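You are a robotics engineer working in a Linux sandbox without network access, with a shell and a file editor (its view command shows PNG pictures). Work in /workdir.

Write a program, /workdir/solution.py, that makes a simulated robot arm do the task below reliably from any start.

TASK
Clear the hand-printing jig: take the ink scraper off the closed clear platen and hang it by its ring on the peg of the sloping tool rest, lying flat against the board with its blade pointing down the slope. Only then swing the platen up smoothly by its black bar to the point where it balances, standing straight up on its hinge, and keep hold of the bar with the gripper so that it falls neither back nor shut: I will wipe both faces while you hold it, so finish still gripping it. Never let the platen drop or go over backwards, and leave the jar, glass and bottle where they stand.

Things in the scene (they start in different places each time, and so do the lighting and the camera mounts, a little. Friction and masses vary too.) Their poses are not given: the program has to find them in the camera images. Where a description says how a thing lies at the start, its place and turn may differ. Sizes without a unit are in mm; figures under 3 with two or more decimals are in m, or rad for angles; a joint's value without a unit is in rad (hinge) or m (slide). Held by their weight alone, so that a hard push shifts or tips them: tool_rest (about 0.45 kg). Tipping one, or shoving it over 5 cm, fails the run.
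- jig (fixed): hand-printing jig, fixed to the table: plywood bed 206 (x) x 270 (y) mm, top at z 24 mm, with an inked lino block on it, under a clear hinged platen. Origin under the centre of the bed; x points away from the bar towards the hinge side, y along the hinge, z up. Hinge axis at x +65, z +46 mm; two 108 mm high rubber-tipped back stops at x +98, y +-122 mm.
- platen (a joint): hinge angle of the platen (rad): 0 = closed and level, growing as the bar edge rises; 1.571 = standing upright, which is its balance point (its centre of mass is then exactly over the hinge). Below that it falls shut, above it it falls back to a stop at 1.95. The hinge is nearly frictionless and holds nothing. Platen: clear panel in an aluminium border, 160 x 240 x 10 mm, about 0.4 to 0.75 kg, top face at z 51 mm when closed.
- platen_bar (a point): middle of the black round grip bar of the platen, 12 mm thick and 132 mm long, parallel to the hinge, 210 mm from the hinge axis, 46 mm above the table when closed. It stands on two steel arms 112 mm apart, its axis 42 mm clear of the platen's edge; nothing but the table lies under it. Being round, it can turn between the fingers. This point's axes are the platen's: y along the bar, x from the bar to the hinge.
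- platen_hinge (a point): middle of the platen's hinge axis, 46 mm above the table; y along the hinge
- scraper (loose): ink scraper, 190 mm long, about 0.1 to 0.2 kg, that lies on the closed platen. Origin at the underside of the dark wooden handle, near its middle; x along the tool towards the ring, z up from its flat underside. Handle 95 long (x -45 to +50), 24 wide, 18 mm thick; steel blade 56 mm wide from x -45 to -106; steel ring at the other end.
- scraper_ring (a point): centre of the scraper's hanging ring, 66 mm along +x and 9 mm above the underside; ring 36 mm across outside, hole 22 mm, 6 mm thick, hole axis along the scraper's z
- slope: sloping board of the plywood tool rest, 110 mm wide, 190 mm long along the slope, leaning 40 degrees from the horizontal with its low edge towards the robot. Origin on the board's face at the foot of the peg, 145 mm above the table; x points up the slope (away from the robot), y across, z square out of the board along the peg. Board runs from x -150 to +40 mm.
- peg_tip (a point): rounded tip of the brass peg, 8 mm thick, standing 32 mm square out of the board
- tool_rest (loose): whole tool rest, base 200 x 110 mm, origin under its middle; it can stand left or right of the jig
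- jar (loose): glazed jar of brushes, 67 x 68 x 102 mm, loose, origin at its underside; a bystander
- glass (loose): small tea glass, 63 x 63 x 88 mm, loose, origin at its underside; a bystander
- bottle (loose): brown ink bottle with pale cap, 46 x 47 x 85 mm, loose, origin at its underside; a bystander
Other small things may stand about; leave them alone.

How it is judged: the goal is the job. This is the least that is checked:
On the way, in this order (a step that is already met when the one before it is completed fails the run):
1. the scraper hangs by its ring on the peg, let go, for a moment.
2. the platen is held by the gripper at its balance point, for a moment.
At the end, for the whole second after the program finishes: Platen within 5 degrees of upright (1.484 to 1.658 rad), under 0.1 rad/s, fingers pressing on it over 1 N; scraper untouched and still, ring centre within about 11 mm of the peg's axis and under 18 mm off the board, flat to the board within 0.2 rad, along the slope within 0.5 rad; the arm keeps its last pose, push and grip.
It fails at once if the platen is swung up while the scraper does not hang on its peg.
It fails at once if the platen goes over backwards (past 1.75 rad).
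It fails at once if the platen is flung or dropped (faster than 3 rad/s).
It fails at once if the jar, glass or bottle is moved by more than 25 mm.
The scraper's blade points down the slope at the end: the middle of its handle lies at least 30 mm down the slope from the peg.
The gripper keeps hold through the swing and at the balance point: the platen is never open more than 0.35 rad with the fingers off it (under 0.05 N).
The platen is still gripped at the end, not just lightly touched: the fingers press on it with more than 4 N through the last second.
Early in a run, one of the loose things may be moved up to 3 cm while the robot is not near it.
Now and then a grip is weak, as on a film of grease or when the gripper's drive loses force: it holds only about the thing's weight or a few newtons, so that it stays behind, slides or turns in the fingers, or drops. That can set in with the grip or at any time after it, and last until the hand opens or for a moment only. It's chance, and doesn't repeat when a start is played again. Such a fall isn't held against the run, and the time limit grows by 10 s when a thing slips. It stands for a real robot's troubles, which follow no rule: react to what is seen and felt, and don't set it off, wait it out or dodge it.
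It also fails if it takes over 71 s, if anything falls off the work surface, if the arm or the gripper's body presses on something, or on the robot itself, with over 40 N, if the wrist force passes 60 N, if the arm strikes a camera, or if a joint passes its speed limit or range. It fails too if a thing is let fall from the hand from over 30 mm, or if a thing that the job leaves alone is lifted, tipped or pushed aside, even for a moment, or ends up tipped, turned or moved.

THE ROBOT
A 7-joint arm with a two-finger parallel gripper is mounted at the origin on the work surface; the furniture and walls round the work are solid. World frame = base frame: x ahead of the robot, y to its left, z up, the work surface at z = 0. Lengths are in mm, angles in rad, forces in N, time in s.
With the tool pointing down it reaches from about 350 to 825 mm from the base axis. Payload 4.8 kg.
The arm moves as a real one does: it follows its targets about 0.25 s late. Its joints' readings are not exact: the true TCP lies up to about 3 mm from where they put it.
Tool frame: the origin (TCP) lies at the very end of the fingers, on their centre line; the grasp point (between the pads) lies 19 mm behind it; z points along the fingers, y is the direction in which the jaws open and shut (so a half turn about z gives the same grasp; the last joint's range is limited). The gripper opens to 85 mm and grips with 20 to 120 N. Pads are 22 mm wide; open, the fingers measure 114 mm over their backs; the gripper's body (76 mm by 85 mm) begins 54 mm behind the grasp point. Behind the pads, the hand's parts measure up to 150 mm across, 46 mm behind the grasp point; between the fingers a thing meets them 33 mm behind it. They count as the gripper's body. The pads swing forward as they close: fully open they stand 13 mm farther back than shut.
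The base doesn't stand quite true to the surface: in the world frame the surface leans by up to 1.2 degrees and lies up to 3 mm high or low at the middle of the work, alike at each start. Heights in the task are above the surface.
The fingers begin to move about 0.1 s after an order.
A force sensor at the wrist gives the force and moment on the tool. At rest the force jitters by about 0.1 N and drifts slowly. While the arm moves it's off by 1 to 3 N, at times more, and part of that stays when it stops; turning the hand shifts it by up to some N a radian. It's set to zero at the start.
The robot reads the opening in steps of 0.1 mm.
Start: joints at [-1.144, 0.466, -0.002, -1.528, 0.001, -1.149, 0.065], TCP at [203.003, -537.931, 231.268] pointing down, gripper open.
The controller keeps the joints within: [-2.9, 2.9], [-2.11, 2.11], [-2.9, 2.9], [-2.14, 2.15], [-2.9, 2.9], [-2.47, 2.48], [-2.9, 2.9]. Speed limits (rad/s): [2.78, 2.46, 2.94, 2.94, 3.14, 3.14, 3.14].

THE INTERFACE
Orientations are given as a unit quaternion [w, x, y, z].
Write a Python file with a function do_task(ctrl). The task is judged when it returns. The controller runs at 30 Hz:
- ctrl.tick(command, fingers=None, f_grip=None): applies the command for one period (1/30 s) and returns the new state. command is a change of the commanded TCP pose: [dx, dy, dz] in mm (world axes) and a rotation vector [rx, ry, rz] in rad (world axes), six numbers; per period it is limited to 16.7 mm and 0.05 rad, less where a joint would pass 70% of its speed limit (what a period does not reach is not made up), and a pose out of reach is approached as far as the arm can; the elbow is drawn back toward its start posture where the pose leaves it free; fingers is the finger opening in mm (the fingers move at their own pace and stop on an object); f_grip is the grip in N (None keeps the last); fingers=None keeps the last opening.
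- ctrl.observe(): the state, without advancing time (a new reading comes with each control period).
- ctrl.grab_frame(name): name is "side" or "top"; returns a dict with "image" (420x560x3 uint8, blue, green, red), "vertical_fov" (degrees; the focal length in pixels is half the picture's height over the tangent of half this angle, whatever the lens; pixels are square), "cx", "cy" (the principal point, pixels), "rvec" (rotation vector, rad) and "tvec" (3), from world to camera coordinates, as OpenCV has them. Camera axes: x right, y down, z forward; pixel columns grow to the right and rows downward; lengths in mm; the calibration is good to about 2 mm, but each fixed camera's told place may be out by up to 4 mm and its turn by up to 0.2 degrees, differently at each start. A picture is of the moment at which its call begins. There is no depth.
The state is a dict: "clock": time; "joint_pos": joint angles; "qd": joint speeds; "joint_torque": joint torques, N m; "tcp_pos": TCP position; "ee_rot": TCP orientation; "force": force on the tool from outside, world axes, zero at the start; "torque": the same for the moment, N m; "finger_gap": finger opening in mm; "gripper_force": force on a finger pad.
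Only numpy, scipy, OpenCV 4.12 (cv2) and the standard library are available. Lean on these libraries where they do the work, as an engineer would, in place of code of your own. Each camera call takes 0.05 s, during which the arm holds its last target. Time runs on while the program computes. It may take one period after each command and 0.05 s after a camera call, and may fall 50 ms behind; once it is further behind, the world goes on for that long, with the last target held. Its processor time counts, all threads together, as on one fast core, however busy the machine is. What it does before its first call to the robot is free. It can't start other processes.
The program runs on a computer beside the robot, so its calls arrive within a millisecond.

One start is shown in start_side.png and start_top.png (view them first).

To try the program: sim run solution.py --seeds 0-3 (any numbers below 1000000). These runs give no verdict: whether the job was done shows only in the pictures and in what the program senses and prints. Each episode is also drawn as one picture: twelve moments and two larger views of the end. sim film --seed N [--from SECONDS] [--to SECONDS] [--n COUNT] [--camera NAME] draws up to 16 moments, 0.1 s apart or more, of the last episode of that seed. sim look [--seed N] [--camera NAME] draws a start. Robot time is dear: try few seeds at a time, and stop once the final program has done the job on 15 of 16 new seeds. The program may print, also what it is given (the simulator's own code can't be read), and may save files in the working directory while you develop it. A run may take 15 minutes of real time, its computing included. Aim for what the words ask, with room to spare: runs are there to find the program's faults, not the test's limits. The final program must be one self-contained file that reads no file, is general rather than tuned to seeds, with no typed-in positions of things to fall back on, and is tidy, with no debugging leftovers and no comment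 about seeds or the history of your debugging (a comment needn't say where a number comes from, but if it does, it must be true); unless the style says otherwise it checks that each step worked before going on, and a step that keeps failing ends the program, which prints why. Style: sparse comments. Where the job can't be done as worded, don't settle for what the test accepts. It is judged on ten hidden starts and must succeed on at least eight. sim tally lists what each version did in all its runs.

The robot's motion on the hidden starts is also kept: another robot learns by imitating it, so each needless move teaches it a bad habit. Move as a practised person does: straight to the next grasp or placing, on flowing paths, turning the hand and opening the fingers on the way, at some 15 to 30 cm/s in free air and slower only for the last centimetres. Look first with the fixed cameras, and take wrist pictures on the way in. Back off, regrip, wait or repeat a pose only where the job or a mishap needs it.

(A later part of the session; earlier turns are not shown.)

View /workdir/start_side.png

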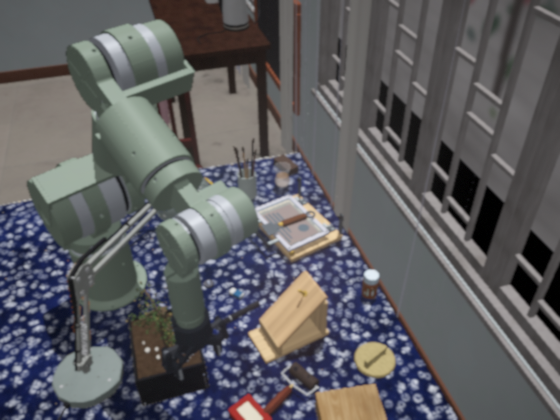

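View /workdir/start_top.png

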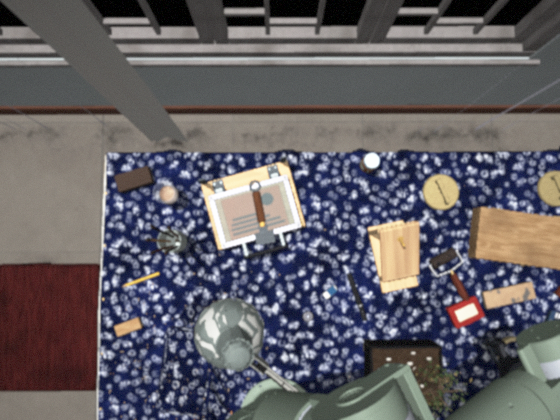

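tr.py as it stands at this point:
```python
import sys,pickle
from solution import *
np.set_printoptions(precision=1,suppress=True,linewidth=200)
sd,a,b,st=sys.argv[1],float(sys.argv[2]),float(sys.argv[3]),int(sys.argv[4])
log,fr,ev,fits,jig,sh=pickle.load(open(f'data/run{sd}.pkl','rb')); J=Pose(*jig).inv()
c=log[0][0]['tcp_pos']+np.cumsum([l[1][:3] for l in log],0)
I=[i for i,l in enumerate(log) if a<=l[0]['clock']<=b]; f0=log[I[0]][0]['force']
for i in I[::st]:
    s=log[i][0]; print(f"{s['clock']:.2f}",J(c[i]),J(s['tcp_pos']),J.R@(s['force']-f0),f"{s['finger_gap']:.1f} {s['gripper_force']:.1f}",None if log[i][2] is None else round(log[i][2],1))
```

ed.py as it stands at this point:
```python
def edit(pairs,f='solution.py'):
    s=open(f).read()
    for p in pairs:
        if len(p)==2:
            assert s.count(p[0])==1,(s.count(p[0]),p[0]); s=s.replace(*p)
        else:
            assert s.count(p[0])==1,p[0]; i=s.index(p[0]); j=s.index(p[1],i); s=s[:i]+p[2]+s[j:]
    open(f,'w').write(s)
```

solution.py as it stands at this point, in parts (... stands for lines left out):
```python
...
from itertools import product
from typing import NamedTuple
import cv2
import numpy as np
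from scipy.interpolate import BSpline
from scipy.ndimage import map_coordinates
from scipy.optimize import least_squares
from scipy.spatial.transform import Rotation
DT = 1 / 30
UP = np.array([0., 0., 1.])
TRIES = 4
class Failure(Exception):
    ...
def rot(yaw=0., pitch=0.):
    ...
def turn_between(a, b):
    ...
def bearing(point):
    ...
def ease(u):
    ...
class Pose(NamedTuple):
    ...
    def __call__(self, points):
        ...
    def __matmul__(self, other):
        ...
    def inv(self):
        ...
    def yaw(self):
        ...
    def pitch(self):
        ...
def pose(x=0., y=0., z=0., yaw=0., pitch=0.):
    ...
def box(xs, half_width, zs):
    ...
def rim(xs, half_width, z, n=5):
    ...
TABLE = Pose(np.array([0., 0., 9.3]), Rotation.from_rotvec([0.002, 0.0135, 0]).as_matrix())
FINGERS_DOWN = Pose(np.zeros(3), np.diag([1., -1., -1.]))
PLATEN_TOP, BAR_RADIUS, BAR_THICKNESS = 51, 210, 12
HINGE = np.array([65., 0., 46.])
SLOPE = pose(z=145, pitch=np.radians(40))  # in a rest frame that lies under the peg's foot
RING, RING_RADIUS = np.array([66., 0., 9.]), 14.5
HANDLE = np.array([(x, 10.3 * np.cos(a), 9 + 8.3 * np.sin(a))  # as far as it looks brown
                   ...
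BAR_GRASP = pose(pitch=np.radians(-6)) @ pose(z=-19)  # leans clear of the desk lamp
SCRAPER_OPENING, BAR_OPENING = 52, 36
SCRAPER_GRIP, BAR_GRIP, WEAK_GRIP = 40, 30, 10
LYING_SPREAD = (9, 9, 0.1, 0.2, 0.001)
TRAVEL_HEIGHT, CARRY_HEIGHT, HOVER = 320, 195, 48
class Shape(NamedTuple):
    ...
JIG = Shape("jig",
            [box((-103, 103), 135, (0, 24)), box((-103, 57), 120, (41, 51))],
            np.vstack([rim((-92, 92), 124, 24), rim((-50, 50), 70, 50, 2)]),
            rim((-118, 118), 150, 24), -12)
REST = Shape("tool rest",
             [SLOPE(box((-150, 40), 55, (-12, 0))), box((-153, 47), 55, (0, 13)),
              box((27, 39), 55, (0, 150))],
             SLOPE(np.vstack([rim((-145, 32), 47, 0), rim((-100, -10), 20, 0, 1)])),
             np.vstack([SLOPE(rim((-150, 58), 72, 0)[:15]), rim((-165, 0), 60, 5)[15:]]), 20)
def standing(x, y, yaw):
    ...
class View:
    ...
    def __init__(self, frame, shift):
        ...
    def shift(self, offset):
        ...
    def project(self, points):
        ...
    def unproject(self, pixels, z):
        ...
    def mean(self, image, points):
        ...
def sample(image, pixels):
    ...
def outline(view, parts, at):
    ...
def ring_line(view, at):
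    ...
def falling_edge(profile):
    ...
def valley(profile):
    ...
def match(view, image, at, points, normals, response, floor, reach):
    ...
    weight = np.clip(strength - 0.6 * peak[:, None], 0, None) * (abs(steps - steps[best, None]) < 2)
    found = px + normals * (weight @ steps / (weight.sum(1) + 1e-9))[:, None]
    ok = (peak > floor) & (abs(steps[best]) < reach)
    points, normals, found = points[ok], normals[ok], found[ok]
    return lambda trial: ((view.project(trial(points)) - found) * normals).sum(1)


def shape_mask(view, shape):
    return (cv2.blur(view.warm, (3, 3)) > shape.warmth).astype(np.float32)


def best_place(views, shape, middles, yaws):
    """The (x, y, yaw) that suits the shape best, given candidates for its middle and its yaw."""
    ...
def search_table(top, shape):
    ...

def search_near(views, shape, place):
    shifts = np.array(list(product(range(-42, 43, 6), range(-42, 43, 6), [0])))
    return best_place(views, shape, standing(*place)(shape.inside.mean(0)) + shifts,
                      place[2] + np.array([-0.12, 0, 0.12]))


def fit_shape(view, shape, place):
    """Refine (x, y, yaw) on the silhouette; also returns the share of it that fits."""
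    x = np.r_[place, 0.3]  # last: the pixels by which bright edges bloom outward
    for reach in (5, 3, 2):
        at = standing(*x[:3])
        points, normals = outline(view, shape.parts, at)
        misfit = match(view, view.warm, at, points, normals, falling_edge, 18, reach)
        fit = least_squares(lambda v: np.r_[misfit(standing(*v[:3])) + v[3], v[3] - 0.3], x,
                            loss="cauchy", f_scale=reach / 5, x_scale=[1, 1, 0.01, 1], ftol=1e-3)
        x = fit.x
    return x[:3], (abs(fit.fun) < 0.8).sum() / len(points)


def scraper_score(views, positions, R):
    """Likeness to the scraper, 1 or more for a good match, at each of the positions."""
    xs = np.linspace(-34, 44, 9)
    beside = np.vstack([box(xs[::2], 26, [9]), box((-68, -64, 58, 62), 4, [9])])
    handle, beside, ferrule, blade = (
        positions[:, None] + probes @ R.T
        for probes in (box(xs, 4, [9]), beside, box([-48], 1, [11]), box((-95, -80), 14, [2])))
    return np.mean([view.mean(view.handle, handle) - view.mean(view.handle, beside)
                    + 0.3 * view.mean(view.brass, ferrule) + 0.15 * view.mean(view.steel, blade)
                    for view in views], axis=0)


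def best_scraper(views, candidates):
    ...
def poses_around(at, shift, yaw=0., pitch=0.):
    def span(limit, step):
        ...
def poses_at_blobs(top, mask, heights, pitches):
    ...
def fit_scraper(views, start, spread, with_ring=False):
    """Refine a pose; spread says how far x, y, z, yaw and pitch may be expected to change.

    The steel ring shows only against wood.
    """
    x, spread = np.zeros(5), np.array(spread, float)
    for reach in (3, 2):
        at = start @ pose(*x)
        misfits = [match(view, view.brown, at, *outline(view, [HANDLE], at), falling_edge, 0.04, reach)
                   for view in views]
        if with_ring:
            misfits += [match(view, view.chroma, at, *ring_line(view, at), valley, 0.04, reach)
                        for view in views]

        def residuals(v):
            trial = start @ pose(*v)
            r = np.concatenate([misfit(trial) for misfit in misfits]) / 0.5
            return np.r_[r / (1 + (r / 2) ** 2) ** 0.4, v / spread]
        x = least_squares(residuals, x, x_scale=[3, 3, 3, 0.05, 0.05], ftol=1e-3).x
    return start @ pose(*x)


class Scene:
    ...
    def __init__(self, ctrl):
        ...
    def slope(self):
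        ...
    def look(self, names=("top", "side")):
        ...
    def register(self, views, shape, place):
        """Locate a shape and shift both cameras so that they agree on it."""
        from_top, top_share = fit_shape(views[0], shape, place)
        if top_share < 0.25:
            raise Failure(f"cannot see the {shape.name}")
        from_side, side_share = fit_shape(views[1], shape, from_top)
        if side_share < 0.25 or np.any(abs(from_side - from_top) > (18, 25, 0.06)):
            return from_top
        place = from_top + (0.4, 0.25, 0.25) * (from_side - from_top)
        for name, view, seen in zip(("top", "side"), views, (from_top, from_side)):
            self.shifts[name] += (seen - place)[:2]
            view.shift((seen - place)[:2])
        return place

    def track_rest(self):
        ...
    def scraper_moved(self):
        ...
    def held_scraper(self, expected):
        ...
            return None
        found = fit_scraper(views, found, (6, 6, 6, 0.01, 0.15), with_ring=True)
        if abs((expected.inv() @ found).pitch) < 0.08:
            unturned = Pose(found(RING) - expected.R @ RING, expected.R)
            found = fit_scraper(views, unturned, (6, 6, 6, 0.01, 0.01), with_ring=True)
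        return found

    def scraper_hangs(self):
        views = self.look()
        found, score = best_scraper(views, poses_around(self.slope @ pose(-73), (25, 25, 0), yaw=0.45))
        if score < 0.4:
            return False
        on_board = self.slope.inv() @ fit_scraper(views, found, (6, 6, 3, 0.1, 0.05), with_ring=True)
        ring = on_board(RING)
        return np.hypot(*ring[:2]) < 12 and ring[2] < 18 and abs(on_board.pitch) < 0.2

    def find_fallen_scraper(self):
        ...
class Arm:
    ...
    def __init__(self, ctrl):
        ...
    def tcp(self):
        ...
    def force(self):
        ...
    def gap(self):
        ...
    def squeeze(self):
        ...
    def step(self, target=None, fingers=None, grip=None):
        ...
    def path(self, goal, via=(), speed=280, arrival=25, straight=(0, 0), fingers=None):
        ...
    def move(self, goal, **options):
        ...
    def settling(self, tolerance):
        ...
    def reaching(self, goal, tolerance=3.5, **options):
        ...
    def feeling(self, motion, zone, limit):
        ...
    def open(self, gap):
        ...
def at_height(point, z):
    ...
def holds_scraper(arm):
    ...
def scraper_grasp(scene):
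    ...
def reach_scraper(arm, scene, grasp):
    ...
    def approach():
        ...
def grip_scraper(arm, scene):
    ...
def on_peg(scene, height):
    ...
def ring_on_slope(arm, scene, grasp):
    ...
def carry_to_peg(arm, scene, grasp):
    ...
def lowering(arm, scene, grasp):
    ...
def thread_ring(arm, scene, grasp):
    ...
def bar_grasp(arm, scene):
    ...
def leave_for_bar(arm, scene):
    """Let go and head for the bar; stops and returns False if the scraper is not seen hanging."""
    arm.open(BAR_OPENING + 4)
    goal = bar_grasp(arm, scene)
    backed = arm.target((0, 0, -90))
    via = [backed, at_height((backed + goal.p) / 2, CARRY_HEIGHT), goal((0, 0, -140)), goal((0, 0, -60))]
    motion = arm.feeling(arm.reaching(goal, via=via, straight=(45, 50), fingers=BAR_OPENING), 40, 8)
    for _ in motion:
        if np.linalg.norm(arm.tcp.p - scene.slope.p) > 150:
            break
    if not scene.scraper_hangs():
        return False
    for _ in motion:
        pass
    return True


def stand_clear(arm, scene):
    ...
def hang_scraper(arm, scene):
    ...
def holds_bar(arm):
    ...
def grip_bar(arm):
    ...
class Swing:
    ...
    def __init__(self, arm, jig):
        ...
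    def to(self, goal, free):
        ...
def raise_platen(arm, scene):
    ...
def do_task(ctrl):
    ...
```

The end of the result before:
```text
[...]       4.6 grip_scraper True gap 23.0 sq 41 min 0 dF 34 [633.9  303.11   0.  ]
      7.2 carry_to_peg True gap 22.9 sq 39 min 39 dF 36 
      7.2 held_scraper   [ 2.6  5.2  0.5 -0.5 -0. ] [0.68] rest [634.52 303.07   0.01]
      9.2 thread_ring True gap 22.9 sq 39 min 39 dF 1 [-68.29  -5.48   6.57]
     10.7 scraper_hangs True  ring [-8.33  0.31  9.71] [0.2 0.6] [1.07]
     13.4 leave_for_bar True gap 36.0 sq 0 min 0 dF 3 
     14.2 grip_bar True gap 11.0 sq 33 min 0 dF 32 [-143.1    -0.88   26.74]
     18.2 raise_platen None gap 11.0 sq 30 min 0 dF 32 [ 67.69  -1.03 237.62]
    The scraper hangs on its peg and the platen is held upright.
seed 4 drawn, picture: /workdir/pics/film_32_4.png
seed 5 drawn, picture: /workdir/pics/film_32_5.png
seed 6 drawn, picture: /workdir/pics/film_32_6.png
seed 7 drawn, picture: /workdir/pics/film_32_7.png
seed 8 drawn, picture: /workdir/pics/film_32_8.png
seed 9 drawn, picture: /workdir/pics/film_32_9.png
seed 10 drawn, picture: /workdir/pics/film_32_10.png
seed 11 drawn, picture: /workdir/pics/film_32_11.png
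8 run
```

```bash
cd /workdir; python3 tr.py 6 13.3 14.5 1; echo; python3 tr.py 4 41.5 42.6 1;echo; python3 tr.py 4 41.5 46.2 5; echo; python3 tr.py 5 4.1 4.9 1; echo; python3 tr.py 9 14.8 15.6 1
cat > ov2.py <<'E'
import sys,pickle
from solution import *
np.set_printoptions(precision=2,suppress=True,linewidth=200)
rows=[]
for sd in sys.argv[1:]:
    log,fr,ev,fits,jig,sh=pickle.load(open(f'data/run{sd}.pkl','rb')); ims=[]
    last={n:(c,p) for n,c,p in fits}; print(sd,sh)
    for n,(cams,p) in list(last.items())[2:4]:
        P=Pose(*p); F=fr[n-len(cams):n]
        for (s,name,f),c in zip(F,cams):
            v=View(f,(0,0)); v.camera=Pose(*c); cc=v.project(P([45,0,-30])).round()
            if name=='top': r0=search_near([v],REST,np.r_[P(RING)[:2]+(20,0),P.yaw]); r0=fit_shape(v,REST,r0)[0]
            r,q=fit_shape(v,REST,r0); print(name,r*[1,1,57],q)
            im=cv2.resize(cv2.getRectSubPix(f['image'],(85,85),tuple(cc)),None,fx=6,fy=6,interpolation=cv2.INTER_CUBIC)
            def dots(X,col):
                for q in X: x,y=((v.project(q)-cc+42.5)*6).astype(int); cv2.circle(im,(int(x),int(y)),1,col,-1)
            dots(P(np.vstack([outline(v,[HANDLE],P)[0],ring_line(v,P)[0]])),(0,255,0))
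            S=standing(*r); dots(S(outline(v,REST.parts,S)[0]),(0,0,255)); dots((S@SLOPE)([(0,0,z) for z in(0,16,32)]),(255,0,0))
            ims.append(im)
    rows.append(np.hstack(ims))
cv2.imwrite('pics/a.png',np.vstack(rows))
E
python3 ov2.py 4 10 6
```

View /workdir/pics/a.png

```text
13.30 [-147.     0.    27.1] [-147.2   -0.5   27.7] [0. 0. 0.] 30.7 0.0 25.6
13.33 [-147.     0.    27.1] [-147.2   -0.5   27.6] [ 0.  -0.1  0.1] 29.0 0.0 24.0
13.37 [-147.     0.    27.1] [-147.1   -0.5   27.6] [-0.1 -0.   0.2] 27.4 0.0 22.4
13.40 [-147.     0.    27.1] [-147.1   -0.4   27.5] [-0.1  0.1 -0.1] 25.8 0.0 20.8
13.43 [-147.     0.    27.1] [-147.    -0.4   27.5] [-0.3  0.   0.1] 24.2 0.0 19.2
13.47 [-147.     0.    27.1] [-146.9   -0.4   27.5] [-0.2  0.1  0. ] 22.5 0.0 17.6
13.50 [-147.     0.    27.1] [-146.8   -0.4   27.6] [-0.2  0.1  0. ] 21.0 0.0 16.0
13.53 [-147.     0.    27.1] [-146.7   -0.4   27.6] [-0.2  0.2 -0.1] 19.4 0.1 14.4
13.57 [-147.     0.    27.1] [-147.1   -0.4   27.6] [-18.4  -0.2  12.3] 17.9 9.9 12.8
13.60 [-150.3    0.    27.5] [-147.7   -0.4   27.5] [-25.1   0.9  25.5] 16.4 14.0 17.9
13.63 [-150.3    0.    27.5] [-148.5   -0.5   27.4] [-26.3   3.7  34. ] 14.9 15.1 17.1
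13.67 [-150.3    0.    27.5] [-149.3   -0.5   27.5] [-31.1   4.6  41.2] 13.3 17.9 16.2
13.70 [-150.3    0.    27.5] [-149.    -0.5   27.5] [ 0.1  0.  -0. ] 16.8 0.0 15.4
13.73 [-150.3    0.    27.5] [-148.9   -0.6   27.6] [ 0.5 -0.  -0. ] 17.0 0.0 14.5
13.77 [-150.3    0.    27.5] [-148.8   -0.6   27.7] [0.2 0.2 0.3] 16.3 0.0 13.7
13.80 [-150.3    0.    27.5] [-149.    -0.5   27.7] [ 0.  -0.   0.2] 15.5 0.0 12.8
13.83 [-150.3    0.    27.5] [-149.1   -0.4   27.8] [-0.4 -0.4  0.2] 14.6 0.2 12.0
13.87 [-150.3    0.    27.5] [-149.4   -0.4   27.8] [-2.5 -1.   0.7] 13.8 1.4 0
13.90 [-150.3    0.    27.5] [-149.8   -0.4   27.9] [-5.7 -0.2  1.4] 13.0 3.0 0
13.93 [-150.3    0.    27.5] [-150.1   -0.5   27.9] [-8.9  0.   1.6] 12.2 4.7 0
13.97 [-150.3    0.    27.5] [-150.3   -0.5   28. ] [-7.3 -0.3  3.4] 11.0 32.0 0
14.00 [-150.4    0.    27.5] [-150.4   -0.5   28.1] [ 0.8  0.8 -2.1] 11.0 31.5 None
14.03 [-150.4    0.    27.8] [-150.4   -0.5   28.1] [-0.6  0.1 -2. ] 11.0 31.5 None
14.07 [-150.4    0.    28.2] [-150.4   -0.5   28.1] [ 1.9 -0.3 -2. ] 11.0 31.5 None
14.10 [-150.4    0.    28.8] [-150.3   -0.5   28.3] [-1.1 -0.6 -1.9] 11.0 31.5 None
14.13 [-150.3    0.    29.6] [-150.3   -0.4   28.4] [-4.1 -1.  -1.9] 11.0 31.5 None
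14.17 [-150.3    0.    30.5] [-150.3   -0.4   28.4] [-5.3 -1.1 -1.8] 11.0 31.4 None
14.20 [-150.4    0.    31.6] [-150.3   -0.4   28.4] [-5.7 -0.6 -2. ] 11.0 31.4 None
14.23 [-150.3    0.    32.8] [-150.3   -0.4   28.5] [-7.3 -0.9 -2.2] 11.0 31.4 None
14.27 [-150.3    0.    34.2] [-150.2   -0.4   28.6] [-9.7 -1.4 -2.2] 11.0 31.4 None
14.30 [-150.3    0.    35.7] [-150.2   -0.4   28.7] [-11.4  -1.7  -2.1] 11.0 31.4 None
14.33 [-150.3    0.    37.4] [-150.2   -0.4   28.9] [-9.8 -1.5 -2.4] 11.0 31.4 None
14.37 [-150.3    0.    39.2] [-150.3   -0.4   29.1] [-5.3 -1.  -1.9] 11.0 31.4 None
14.40 [-150.2    0.    41.1] [-150.3   -0.4   29.4] [-4.2 -1.1 -2.4] 11.0 31.4 None
14.43 [-150.1    0.    43.2] [-150.3   -0.4   29.8] [-1.3 -1.  -2.4] 11.0 31.5 None
14.47 [-149.9    0.    45.4] [-150.4   -0.4   30.4] [ 1.8 -1.  -2.5] 11.0 31.5 None
14.50 [-149.7    0.    47.7] [-150.4   -0.4   31.3] [ 3.6 -1.2 -2.7] 11.0 31.5 None

41.50 [-147.    -0.    27.1] [-147.4   -0.4   27.3] [0. 0. 0.] 30.7 0.0 25.6
41.53 [-147.    -0.    27.1] [-147.5   -0.5   27. ] [ 0.1 -0.1  0.4] 29.0 0.0 24.0
41.57 [-147.    -0.    27.1] [-147.7   -0.6   26.7] [ 0.1 -0.1  0.3] 27.4 0.0 22.4
41.60 [-147.    -0.    27.1] [-147.9   -0.7   26.4] [-0.2  0.2  0.1] 25.8 0.0 20.8
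41.63 [-147.    -0.    27.1] [-148.    -0.8   26.1] [-0.1  0.2  0.2] 24.2 0.0 19.2
41.67 [-147.    -0.    27.1] [-148.2   -0.8   25.9] [-0.2  0.   0.4] 22.5 0.0 17.6
41.70 [-147.    -0.    27.1] [-147.9   -0.9   25.9] [4.9 0.4 0.9] 21.0 1.9 16.0
41.73 [-143.1   -0.    26.7] [-147.2   -0.9   25.9] [ 6.3  0.1 -2.5] 19.4 3.4 21.0
41.77 [-143.1   -0.    26.7] [-146.4   -0.8   26.1] [ 9.4 -1.4 -2.2] 17.9 5.0 19.8
41.80 [-143.1   -0.    26.7] [-145.7   -0.8   26.4] [13.3 -1.3 -2.4] 16.3 6.9 18.5
41.83 [-143.1   -0.    26.7] [-145.6   -0.8   26.5] [0.1 0.4 0.1] 19.8 0.0 17.2
41.87 [-143.1   -0.    26.7] [-145.3   -0.7   26.6] [-0.3  0.   0.3] 19.8 0.0 15.9
41.90 [-143.1   -0.    26.7] [-145.1   -0.7   26.6] [ 0.  -0.1  0.4] 18.6 0.0 14.6
41.93 [-143.1   -0.    26.7] [-145.    -0.8   26.5] [-0.2 -0.2  0.3] 17.4 0.0 13.3
41.97 [-143.1   -0.    26.7] [-144.9   -0.9   26.3] [-0.1  0.1  0.4] 16.0 0.0 12.0
42.00 [-143.1   -0.    26.7] [-144.6   -0.9   26.2] [3.  1.1 2.6] 14.7 1.1 0
42.03 [-143.1   -0.    26.7] [-144.3   -1.    26.1] [15.2  3.6  5.5] 13.6 7.7 0
42.07 [-143.1   -0.    26.7] [-143.9   -1.    26.1] [26.9  5.5  3.8] 12.4 13.7 0
42.10 [-143.1   -0.    26.7] [-143.5   -1.    26.2] [31.2  6.5  2.2] 11.0 33.2 0
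42.13 [-142.8    0.    26.8] [-143.4   -1.    26.2] [20.6  2.8 -2. ] 11.0 32.1 None
42.17 [-142.7    0.    27. ] [-143.3   -0.9   26.3] [12.3  0.2 -2.3] 11.0 31.9 None
42.20 [-142.6    0.    27.5] [-143.3   -0.9   26.4] [ 4.1 -0.6 -2.2] 11.0 31.9 None
42.23 [-142.6    0.    28.1] [-143.2   -0.9   26.4] [-3.1 -1.5 -2.5] 11.0 31.9 None
42.27 [-142.6    0.    28.8] [-143.2   -0.9   26.4] [-7.5 -2.7 -2.7] 11.0 31.9 None
42.30 [-142.6    0.    29.7] [-143.2   -0.9   26.5] [-4.6 -2.1 -2.3] 11.0 31.9 None
42.33 [-142.6    0.    30.8] [-143.2   -0.9   26.6] [-5.1 -1.5 -2.4] 11.0 31.9 None
42.37 [-142.6    0.    32. ] [-143.2   -0.9   26.8] [-4.8 -2.1 -2.5] 11.0 31.9 None
42.40 [-142.6    0.    33.4] [-143.2   -0.9   27.2] [-4.5 -2.2 -2.7] 11.0 31.9 None
42.43 [-142.6    0.    34.9] [-143.2   -0.9   27.7] [-4.3 -2.3 -3. ] 11.0 31.9 None
42.47 [-142.5    0.    36.6] [-143.3   -0.9   28.3] [-4.2 -2.5 -2.9] 11.0 31.9 None
42.50 [-142.4    0.    38.4] [-143.3   -0.9   29.1] [-4.2 -2.6 -2.9] 11.0 31.9 None
42.53 [-142.3    0.    40.4] [-143.3   -0.9   30.1] [-3.7 -2.5 -3.3] 11.0 31.9 None
42.57 [-142.2    0.    42.4] [-143.2   -0.9   31.3] [-3.4 -3.  -3.4] 11.0 31.9 None
42.60 [-142.     0.    44.6] [-143.2   -0.9   32.7] [-3.  -3.5 -3.6] 11.0 31.9 None

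41.50 [-147.    -0.    27.1] [-147.4   -0.4   27.3] [0. 0. 0.] 30.7 0.0 25.6
41.67 [-147.    -0.    27.1] [-148.2   -0.8   25.9] [-0.2  0.   0.4] 22.5 0.0 17.6
41.83 [-143.1   -0.    26.7] [-145.6   -0.8   26.5] [0.1 0.4 0.1] 19.8 0.0 17.2
42.00 [-143.1   -0.    26.7] [-144.6   -0.9   26.2] [3.  1.1 2.6] 14.7 1.1 0
42.17 [-142.7    0.    27. ] [-143.3   -0.9   26.3] [12.3  0.2 -2.3] 11.0 31.9 None
42.33 [-142.6    0.    30.8] [-143.2   -0.9   26.6] [-5.1 -1.5 -2.4] 11.0 31.9 None
42.50 [-142.4    0.    38.4] [-143.3   -0.9   29.1] [-4.2 -2.6 -2.9] 11.0 31.9 None
42.67 [-141.5    0.    49.4] [-143.2   -0.8   35.7] [ 0.6 -2.5 -3.5] 11.0 31.9 None
42.83 [-139.4    0.    63.2] [-142.7   -0.8   45.1] [19.4  2.2 -6. ] 11.0 32.3 None
43.00 [-135.2    0.    79.3] [-141.1   -0.8   57.7] [16.7  1.2 -7.3] 11.0 32.4 None
43.17 [-129.2    0.    97. ] [-138.3   -0.7   72.4] [14.7  1.9 -8.1] 11.0 32.6 None
43.33 [-120.8    0.   115.7] [-133.6   -0.6   89.1] [12.5  1.4 -8.4] 11.0 32.9 None
43.50 [-110.1    0.   134.7] [-126.8   -0.5  107.2] [10.4  1.4 -8.6] 11.0 33.2 None
43.67 [-96.9   0.  153.2] [-117.4   -0.4  125.8] [ 8.5  1.8 -8.7] 11.0 33.5 None
43.83 [-81.5   0.  170.5] [-105.6   -0.3  144.2] [  9.9   2.3 -13. ] 11.0 33.7 None
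44.00 [-64.1   0.  186. ] [-91.5  -0.3 161.9] [  8.3   1.9 -12.5] 11.0 33.8 None
44.17 [-45.4   0.  199.2] [-73.4  -0.1 180.5] [ 21.4  -1.5 -28.7] 11.0 32.1 None
44.33 [-25.4   0.  209. ] [-53.4  -0.  196. ] [ 26.6  -1.5 -46.2] 11.0 31.3 None
44.50 [ -5.6   0.  216.4] [-37.    0.  206.6] [  5.7   2.2 -18. ] 11.0 32.8 None
44.67 [ 12.9   0.  222.6] [-18.7   0.1 216.1] [-6.   3.7  6.1] 11.0 34.7 None
44.83 [ 29.7   0.1 227.2] [  0.6   0.1 224. ] [-6.2  4.4 11.2] 11.0 34.8 None
45.00 [ 44.6   0.1 230.1] [ 18.5   0.2 229.5] [-4.4  2.9  0.5] 11.0 33.3 None
45.17 [ 56.7   0.1 231.4] [ 34.3   0.2 232.8] [-3.3  3.9  5.6] 11.0 33.7 None
45.33 [ 65.7   0.2 232. ] [ 47.9   0.3 234.8] [-2.4  3.6  6.9] 11.0 33.4 None
45.50 [ 71.1   0.2 232.2] [ 58.4   0.3 235.8] [-2.1  3.7  5.2] 11.0 33.1 None
45.67 [ 72.4   0.2 232.3] [ 66.1   0.3 236. ] [-2.4  3.5  3.5] 11.0 32.8 None
45.83 [ 72.4   0.3 232.7] [ 70.9   0.3 235.6] [-1.2  5.  18.1] 11.0 34.5 None
46.00 [ 72.4   0.3 233.1] [ 71.4   0.3 235.6] [-1.6  5.2 18.1] 11.0 34.6 None

4.10 [-19.8  -9.   56.3] [-19.5 -10.4  60.1] [0. 0. 0.] 52.0 0.0 None
4.13 [-19.8  -9.   56.3] [-19.4 -10.7  59.5] [-0.2  0.2 -0.3] 52.0 0.0 None
4.17 [-19.8  -9.   56.3] [-19.4 -11.   59.1] [ 0.1 -0.  -0. ] 52.0 0.0 None
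4.20 [-19.8  -9.   56.3] [-19.3 -11.2  58.7] [ 0.  -0.1  0.1] 52.0 0.0 None
4.23 [-19.8  -9.   56.3] [-19.4 -11.4  58.5] [ 0.2 -0.3  0.1] 52.0 0.0 0
4.37 [-19.8  -9.   56.3] [-20.3 -10.3  57.8] [0.4 0.1 0. ] 43.7 0.0 None
4.40 [-19.8  -9.   56.3] [-20.5 -10.3  57.6] [0.4 0.1 0.1] 38.8 0.0 None
4.43 [-19.8  -9.   56.3] [-20.7 -10.2  57.4] [0.4 0.1 0.1] 33.8 0.0 None
4.47 [-19.8  -9.   56.3] [-20.9 -10.1  57.2] [0.  0.3 0.1] 28.8 0.0 None
4.50 [-19.8  -9.   56.3] [-21.1 -10.1  57. ] [ 0.  -1.1  6.9] 23.8 4.2 None
4.53 [-19.8  -9.   56.3] [-21.1 -10.1  57. ] [ 4.4 -1.1 32.5] 23.0 41.3 None
4.57 [-19.8  -9.   56.9] [-21.1 -10.1  57. ] [ 9.   1.2 29.6] 23.0 41.1 None
4.60 [-19.8  -9.   58. ] [-21.2 -10.1  57. ] [ 8.4  0.9 29.8] 23.0 41.1 None
4.63 [-19.8  -9.   59.6] [-21.3 -10.2  57. ] [ 8.5  0.7 29.3] 23.0 41.0 None
4.67 [-19.9  -9.   61.9] [-21.5 -10.2  57. ] [ 8.2  0.6 28.8] 23.0 41.0 None
4.70 [-19.9  -9.1  64.6] [-21.6 -10.2  57. ] [ 7.9  0.  28.4] 23.0 40.9 None
4.73 [-20.   -9.2  68. ] [-21.7 -10.2  57. ] [ 7.2  0.1 26.6] 23.0 40.7 None
4.77 [-20.   -9.3  71.8] [-21.7 -10.2  57.1] [ 4.9 -1.2 18.1] 23.0 39.7 None
4.80 [-20.1  -9.6  76.3] [-21.7 -10.2  57.1] [ 1.9 -2.   8.5] 22.9 38.7 None
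4.83 [-20.2  -9.9  81.3] [-21.8 -10.1  57.2] [ 1.5 -0.3 -0.3] 22.9 39.1 None
4.87 [-20.4 -10.4  86.8] [-22.5 -10.   57.5] [ 0.2  0.2 -2.6] 22.9 39.3 None
4.90 [-20.5 -11.   92.9] [-23.9 -10.   58.4] [-0.2  0.6 -3.2] 22.9 39.3 None

14.81 [-147.     0.    27.1] [-146.9   -0.4   27.6] [0. 0. 0.] 21.0 0.0 16.0
14.84 [-147.     0.    27.1] [-146.8   -0.4   27.6] [-0.1  0.  -0.2] 19.4 0.0 14.4
14.88 [-147.     0.    27.1] [-146.7   -0.4   27.6] [-0.1  0.1  0.1] 17.8 0.0 12.8
14.91 [-147.     0.    27.1] [-147.    -0.5   27.6] [-16.7   1.2  11.7] 16.3 9.2 11.2
14.94 [-149.5    0.    27.4] [-147.8   -0.5   27.5] [-20.8   3.3  22.9] 14.8 12.0 16.3
14.97 [-149.5    0.    27.4] [-148.5   -0.5   27.5] [-22.8   5.9  31. ] 13.2 13.4 15.7
15.01 [-149.5    0.    27.4] [-149.3   -0.6   27.5] [-26.5   6.3  33.3] 11.7 15.4 15.1
15.04 [-149.5    0.    27.4] [-149.1   -0.6   27.6] [0.5 0.4 0.1] 15.1 0.0 14.5
15.07 [-149.5    0.    27.4] [-149.    -0.6   27.7] [ 0.5  0.5 -0.2] 15.6 0.0 13.9
15.11 [-149.5    0.    27.4] [-149.    -0.6   27.8] [ 0.3  0.3 -0.1] 15.2 0.0 13.2
15.14 [-149.5    0.    27.4] [-149.1   -0.5   27.9] [0.3 0.3 0.1] 14.5 0.0 12.6
15.18 [-149.5    0.    27.4] [-149.    -0.4   27.9] [0.5 0.1 0.1] 13.9 0.0 12.0
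15.21 [-149.5    0.    27.4] [-148.9   -0.3   28. ] [ 0.3  0.1 -0.1] 13.3 0.0 0
15.24 [-149.5    0.    27.4] [-149.2   -0.3   28. ] [-1.   0.2 -0.6] 12.7 0.4 0
15.28 [-149.5    0.    27.4] [-149.4   -0.4   28.1] [-1.7  0.7 -1.7] 12.1 1.0 0
15.31 [-149.5    0.    27.4] [-149.5   -0.4   28.2] [3.4 1.1 0.2] 11.0 32.2 0
15.34 [-149.5    0.    27.5] [-149.5   -0.4   28.2] [-1.5  1.  -1.2] 11.0 32.0 None
15.38 [-149.5    0.    27.7] [-149.5   -0.4   28.2] [-1.   0.5 -2.2] 11.0 31.8 None
15.41 [-149.5    0.    28.1] [-149.5   -0.4   28.2] [-0.8  0.8 -0.8] 11.0 32.0 None
15.44 [-149.5    0.    28.7] [-149.5   -0.4   28.1] [-1.7  1.3  2.1] 11.0 32.3 None
15.47 [-149.5    0.    29.5] [-149.4   -0.4   28.1] [-3.1  1.7  4.6] 11.0 32.6 None
15.51 [-149.5    0.    30.4] [-149.4   -0.4   28.1] [-4.4  2.   5.4] 11.0 32.6 None
15.54 [-149.5    0.    31.5] [-149.4   -0.4   28.2] [-5.1  1.8  2.6] 10.9 32.3 None
15.57 [-149.5    0.    32.7] [-149.4   -0.4   28.2] [-5.3  1.3 -3.1] 10.9 31.7 None
4 {'top': array([-1.36, -2.66]), 'side': array([1.13, 4.57])}
top [613.65 337.54  -0.55] 0.8108108108108109
side [613.65 337.54   1.7 ] 0.7569444444444444
top [614.57 337.12  -1.07] 0.7580645161290323
side [613.91 336.03   1.09] 0.8082191780821918
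10 {'top': array([-1.07, -2.6 ]), 'side': array([-1.97,  6.09])}
top [605.3  255.31  -4.43] 0.7888888888888889
side [605.29 255.29  -4.45] 0.9612903225806452
top [604.97 255.26  -4.72] 0.7932960893854749
side [605.1  255.38  -4.07] 0.9285714285714286
6 {'top': array([-2.16, -2.41]), 'side': array([2.65, 4.25])}
top [ 656.25 -324.95   10.07] 0.8087431693989071
side [ 656.25 -324.96   10.11] 0.7094972067039106
top [ 656.19 -324.92   10.23] 0.7704918032786885
side [ 656.24 -324.11   10.2 ] 0.7988826815642458
```

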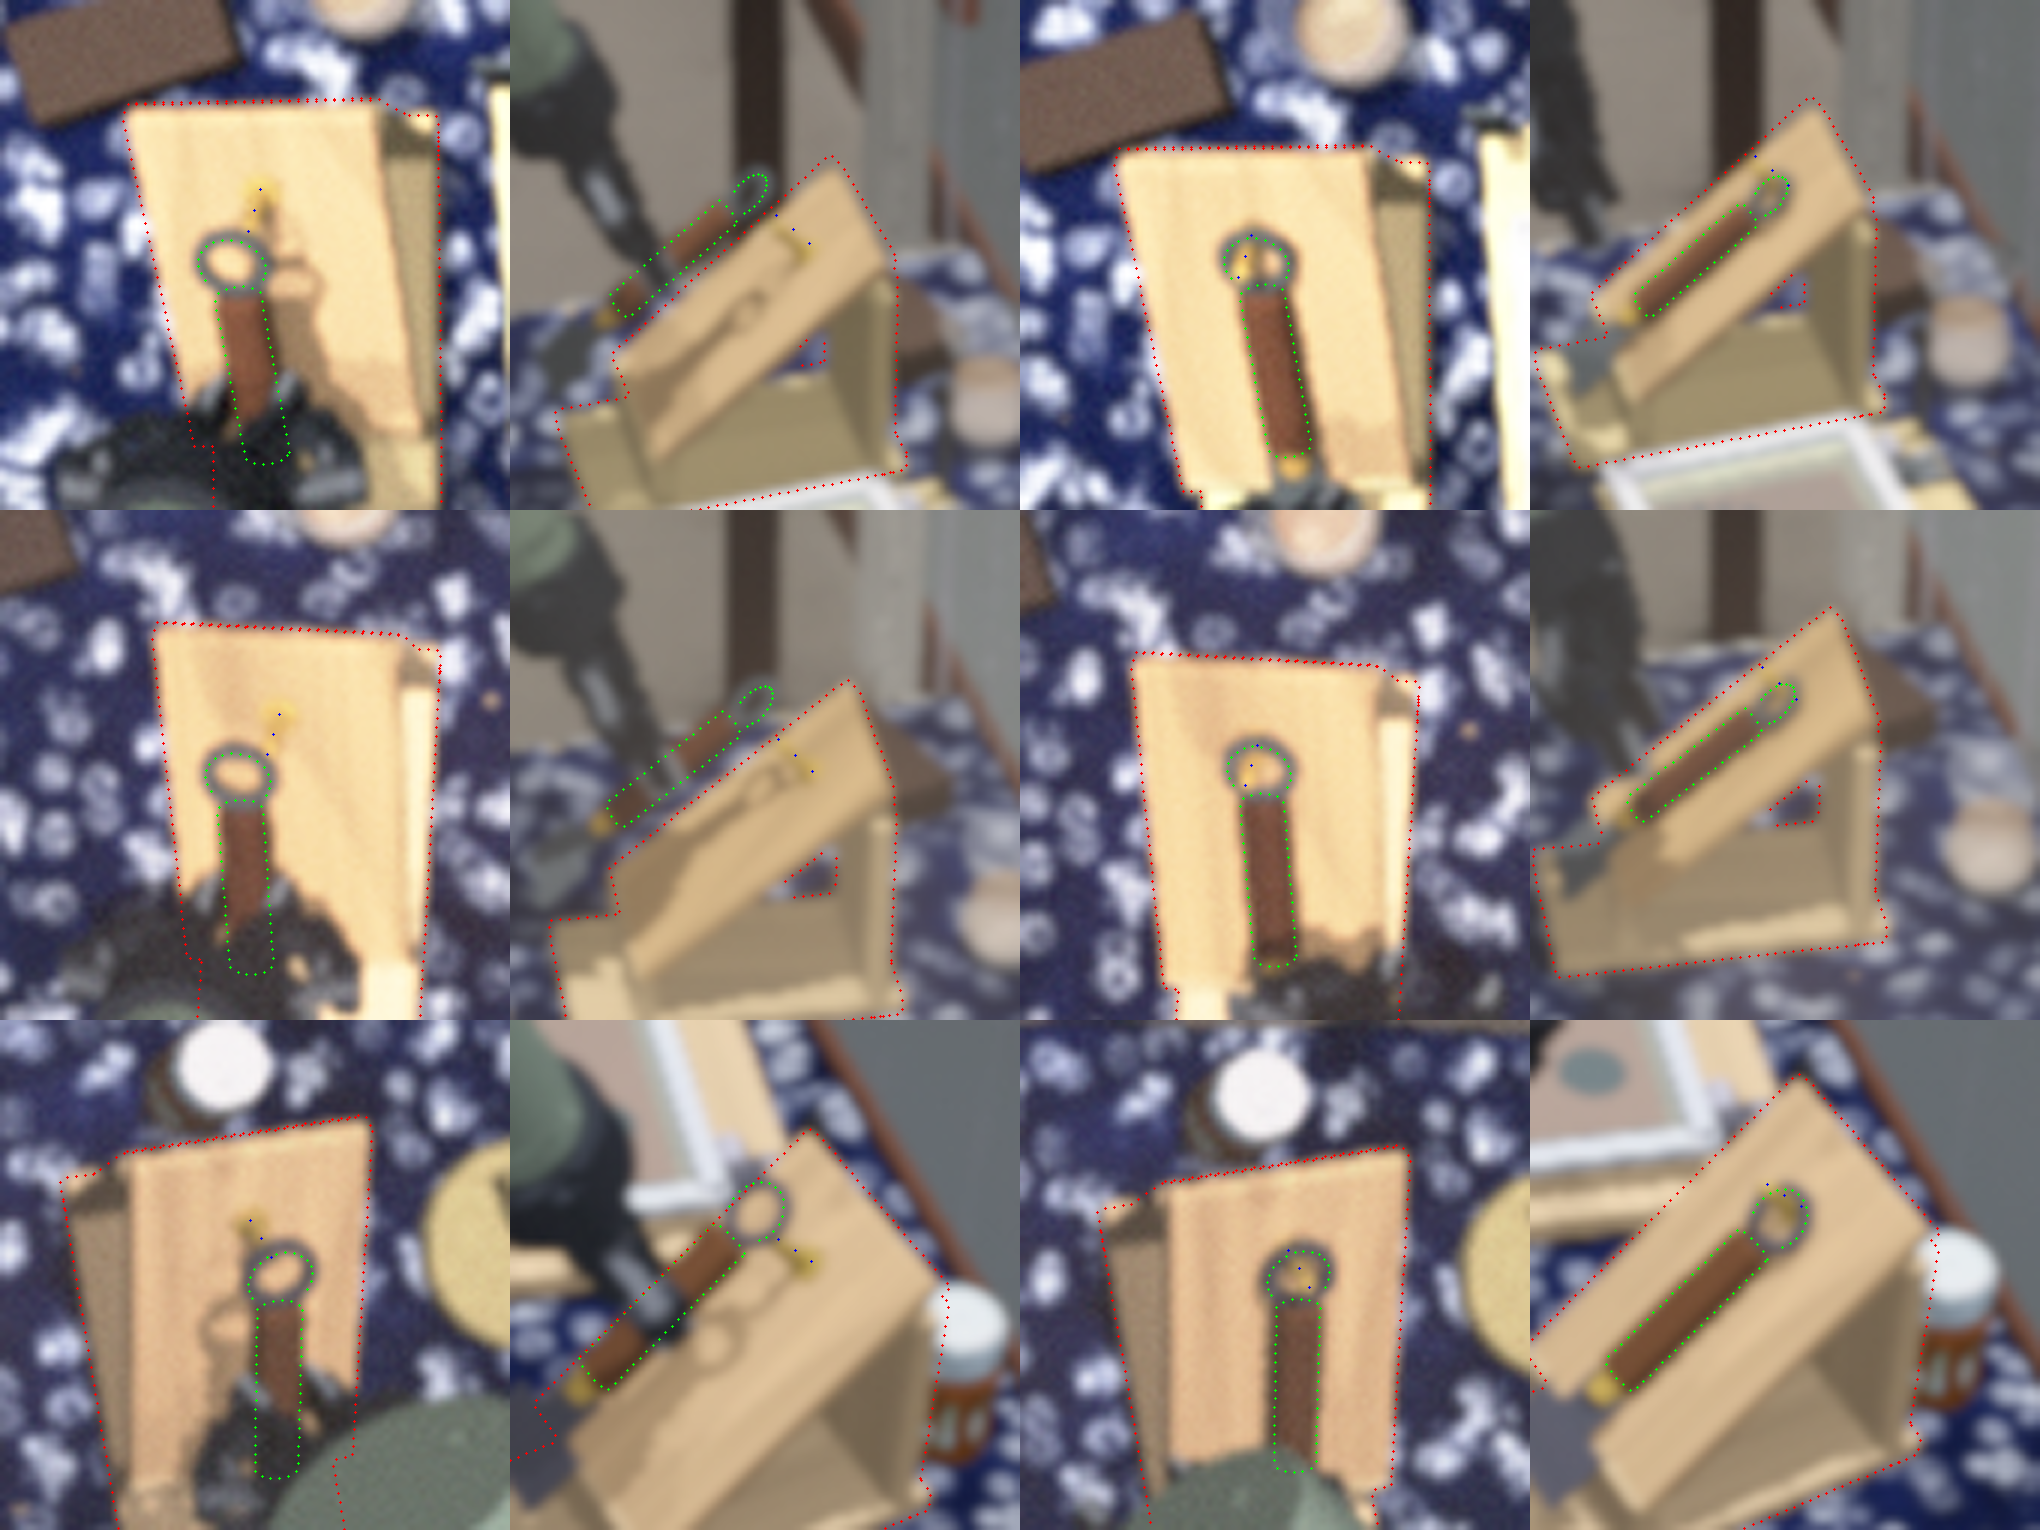

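```bash
cd /workdir; cat > p2.py <<'E'
from ed import edit
edit([
("def fit_shape(","def scraper_score",'''def fit_shape(view, shape, place, yaw_spread=1.):
    """Refine (x, y, yaw) on the silhouette; also returns the share of it that fits."""
    start = x = np.r_[place, 0.2]  # last: the pixels by which bright edges bloom outward
    for reach in (5, 3, 2):
        at = standing(*x[:3])
        points, normals = outline(view, shape.parts, at)
        misfit = match(view, view.warm, at, points, normals, falling_edge, 18, reach)

        def errors(v):
            return misfit(standing(*v[:3])) + v[3]
        x = robust_fit(errors, x, reach / 4, start, (50, 50, yaw_spread, 0.3))
    return x[:3], (abs(errors(x)) < 0.8).sum() / len(points)


'''),
("def shape_mask(",'''def robust_fit(errors, x, scale, prior, spread):
    """Least squares with a prior, discounting pixel errors beyond scale."""
    def residuals(v):
        e = errors(v)
        return np.r_[2 * e / (1 + (e / scale) ** 2) ** 0.4, (v - prior) / spread]
    return x + least_squares(lambda change: residuals(x + change), 0 * x, x_scale=spread, ftol=1e-3).x


def shape_mask('''),
("        def residuals(v):\n            trial","    return start @ pose(*x)",'''        def errors(v):
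            trial = start @ pose(*v)
            return np.concatenate([misfit(trial) for misfit in misfits])
        x = robust_fit(errors, x, 1, 0, spread)
'''),
("    x, spread = np.zeros(5), np.array(spread, float)\n","    x = np.zeros(5)\n"),
("fit_shape(views[1], shape, from_top)","fit_shape(views[1], shape, from_top, yaw_spread=1e-4)"),
("np.any(abs(from_side - from_top) > (18, 25, 0.06))","np.linalg.norm(from_side - from_top) > 25"),
("(0.4, 0.25, 0.25) * (from_side - from_top)","(0.4, 0, 0) * (from_side - from_top)  # the side camera judges y poorly"),
])
E
python3 p2.py; mkdir -p old; cp data/run*.pkl old/; cat > t7.py <<'E'
import pickle,solution
from solution import *
np.set_printoptions(precision=1,suppress=True,linewidth=200)
D=[]
for sd in range(12):
    log,fr,ev,fits,jig,sh=pickle.load(open(f'old/run{sd}.pkl','rb'))
    n=[e for e in ev if e[0]=='scraper_hangs'][0][3]; P=Pose(*[f for f in fits if f[0]==n][-1][2])
    F=[f[2] for f in fr[n-2:n]]; v=View(F[0],(0,0)); D.append((F,search_near([v],REST,np.r_[P(RING)[:2]+(10,0),P.yaw])))
def ev(name,base=(-153,47,13),th=12,post=(27,39),pr=False):
    sh=REST._replace(parts=[SLOPE(box((-150,40),55,(-th,0))),box(base[:2],55,(0,base[2])),box(post,55,(0,150))]); O=[]
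    for F,r in D:
        S=Scene.__new__(Scene); S.shifts={'top':np.zeros(2),'side':np.zeros(2)}; V=[View(f,(0,0)) for f in F]
        S.rest=S.register(V,sh,r); P=S.slope.inv()@fit_scraper(V,S.slope@pose(-73),(6,6,6,.1,.01),True)
        O.append([S.rest[1],*P(RING),*[100*fit_shape(v,sh,S.rest,1e-4)[1] for v in V]])
    O=np.array(O); L=O[:,0]>0
    if pr: print(O)
    print(name,'L',O[L,1:].mean(0),O[L,1:4].std(0),'R',O[~L,1:].mean(0),O[~L,1:4].std(0))
ev('now',pr=True)
for b in((-155,45,13),(-150,50,13),(-153,47,10),(-153,47,16),(-155,45,16)): ev(b,base=b)
for t in(8,10,14): ev(t,th=t)
for p in((22,34),(25,37),(30,42),(22,39),(22,41)): ev(p,post=p)
E
python3 t7.py
```

```text
[[-382.4   -7.6    2.3    8.9   74.5   83.6]
 [ 307.1   -9.1   -1.3    8.4   80.9   89.7]
 [-333.7   -8.6   -2.5    9.5   72.8   87.6]
 [-314.6  -10.4   -1.8    8.7   76.9   64.4]
 [ 333.6  -12.2   -1.1    4.7   75.1   69.8]
 [-329.1   -8.8   -1.9    8.3   77.2   79.3]
 [-327.3   -9.9   -2.5    9.5   76.5   78.8]
 [ 227.2   -9.7   -0.8    8.1   86.3   89.6]
 [-327.3   -9.2   -0.5    8.2   78.8   87.7]
 [-360.5   -8.7    0.1    9.5   73.    85.4]
 [ 252.6   -8.8   -2.     9.1   77.2   89.7]
 [ 300.7   -8.3    0.2    9.6   77.1   88.4]]
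now L [-9.6 -1.   8.  79.3 85.4] [1.4 0.7 1.7] R [-9.  -1.   9.  75.7 81. ] [0.9 1.6 0.5]
(-155, 45, 13) L [-9.7 -1.   8.1 76.7 82.7] [1.4 0.7 1.7] R [-9.4 -0.8  9.1 73.7 75.1] [1.6 1.6 0.5]
(-150, 50, 13) L [-9.1 -1.1  8.  83.  85.4] [0.9 0.7 1. ] R [-8.3 -1.1  8.6 78.8 84.5] [0.6 1.7 0.6]
(-153, 47, 10) L [-9.8 -0.9  7.8 79.3 83.8] [1.5 0.7 1.8] R [-9.2 -1.   8.9 75.3 80.1] [1.  1.6 0.5]
(-153, 47, 16) L [-9.6 -1.   8.1 79.9 84.2] [1.5 0.7 1.9] R [-8.9 -1.   9.  75.7 80.9] [0.7 1.6 0.6]
(-155, 45, 16) L [-9.6 -1.   8.2 76.4 82.7] [1.6 0.7 1.9] R [-9.4 -0.8  9.2 73.6 73.5] [1.5 1.6 0.6]
8 L [-9.9 -1.1  8.5 78.  86. ] [1.2 0.7 1.5] R [-9.6 -1.   9.1 76.  81.1] [0.6 1.6 0.5]
10 L [-10.   -1.1   8.2  81.2  85.7] [1.3 0.7 1.8] R [-9.4 -1.   9.1 78.6 82.1] [0.7 1.6 0.5]
14 L [-8.9 -1.   7.8 76.1 83.3] [1.2 0.7 1.8] R [-8.8 -0.9  8.8 73.6 80.2] [1.4 1.6 0.5]
(22, 34) L [-10.   -0.9   8.1  76.3  73.6] [1.3 0.7 2. ] R [-9.7 -0.9  9.1 71.5 78. ] [1.  1.6 0.5]
(25, 37) L [-9.8 -1.   8.1 76.5 82.7] [1.3 0.7 1.9] R [-9.3 -0.9  9.1 73.2 81.6] [0.8 1.6 0.5]
(30, 42) L [-8.3 -0.9  7.4 73.4 82.7] [1.2 0.7 1.5] R [-8.5 -0.8  8.6 72.8 78.7] [1.9 1.5 0.4]
(22, 39) L [-9.6 -1.   8.  79.7 84.6] [1.4 0.7 1.8] R [-9.  -1.   9.  75.6 81. ] [0.9 1.6 0.5]
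(22, 41) L [-8.9 -1.   7.7 75.3 83.9] [1.2 0.7 1.6] R [-8.9 -0.9  8.8 75.  80.4] [1.6 1.5 0.4]
```

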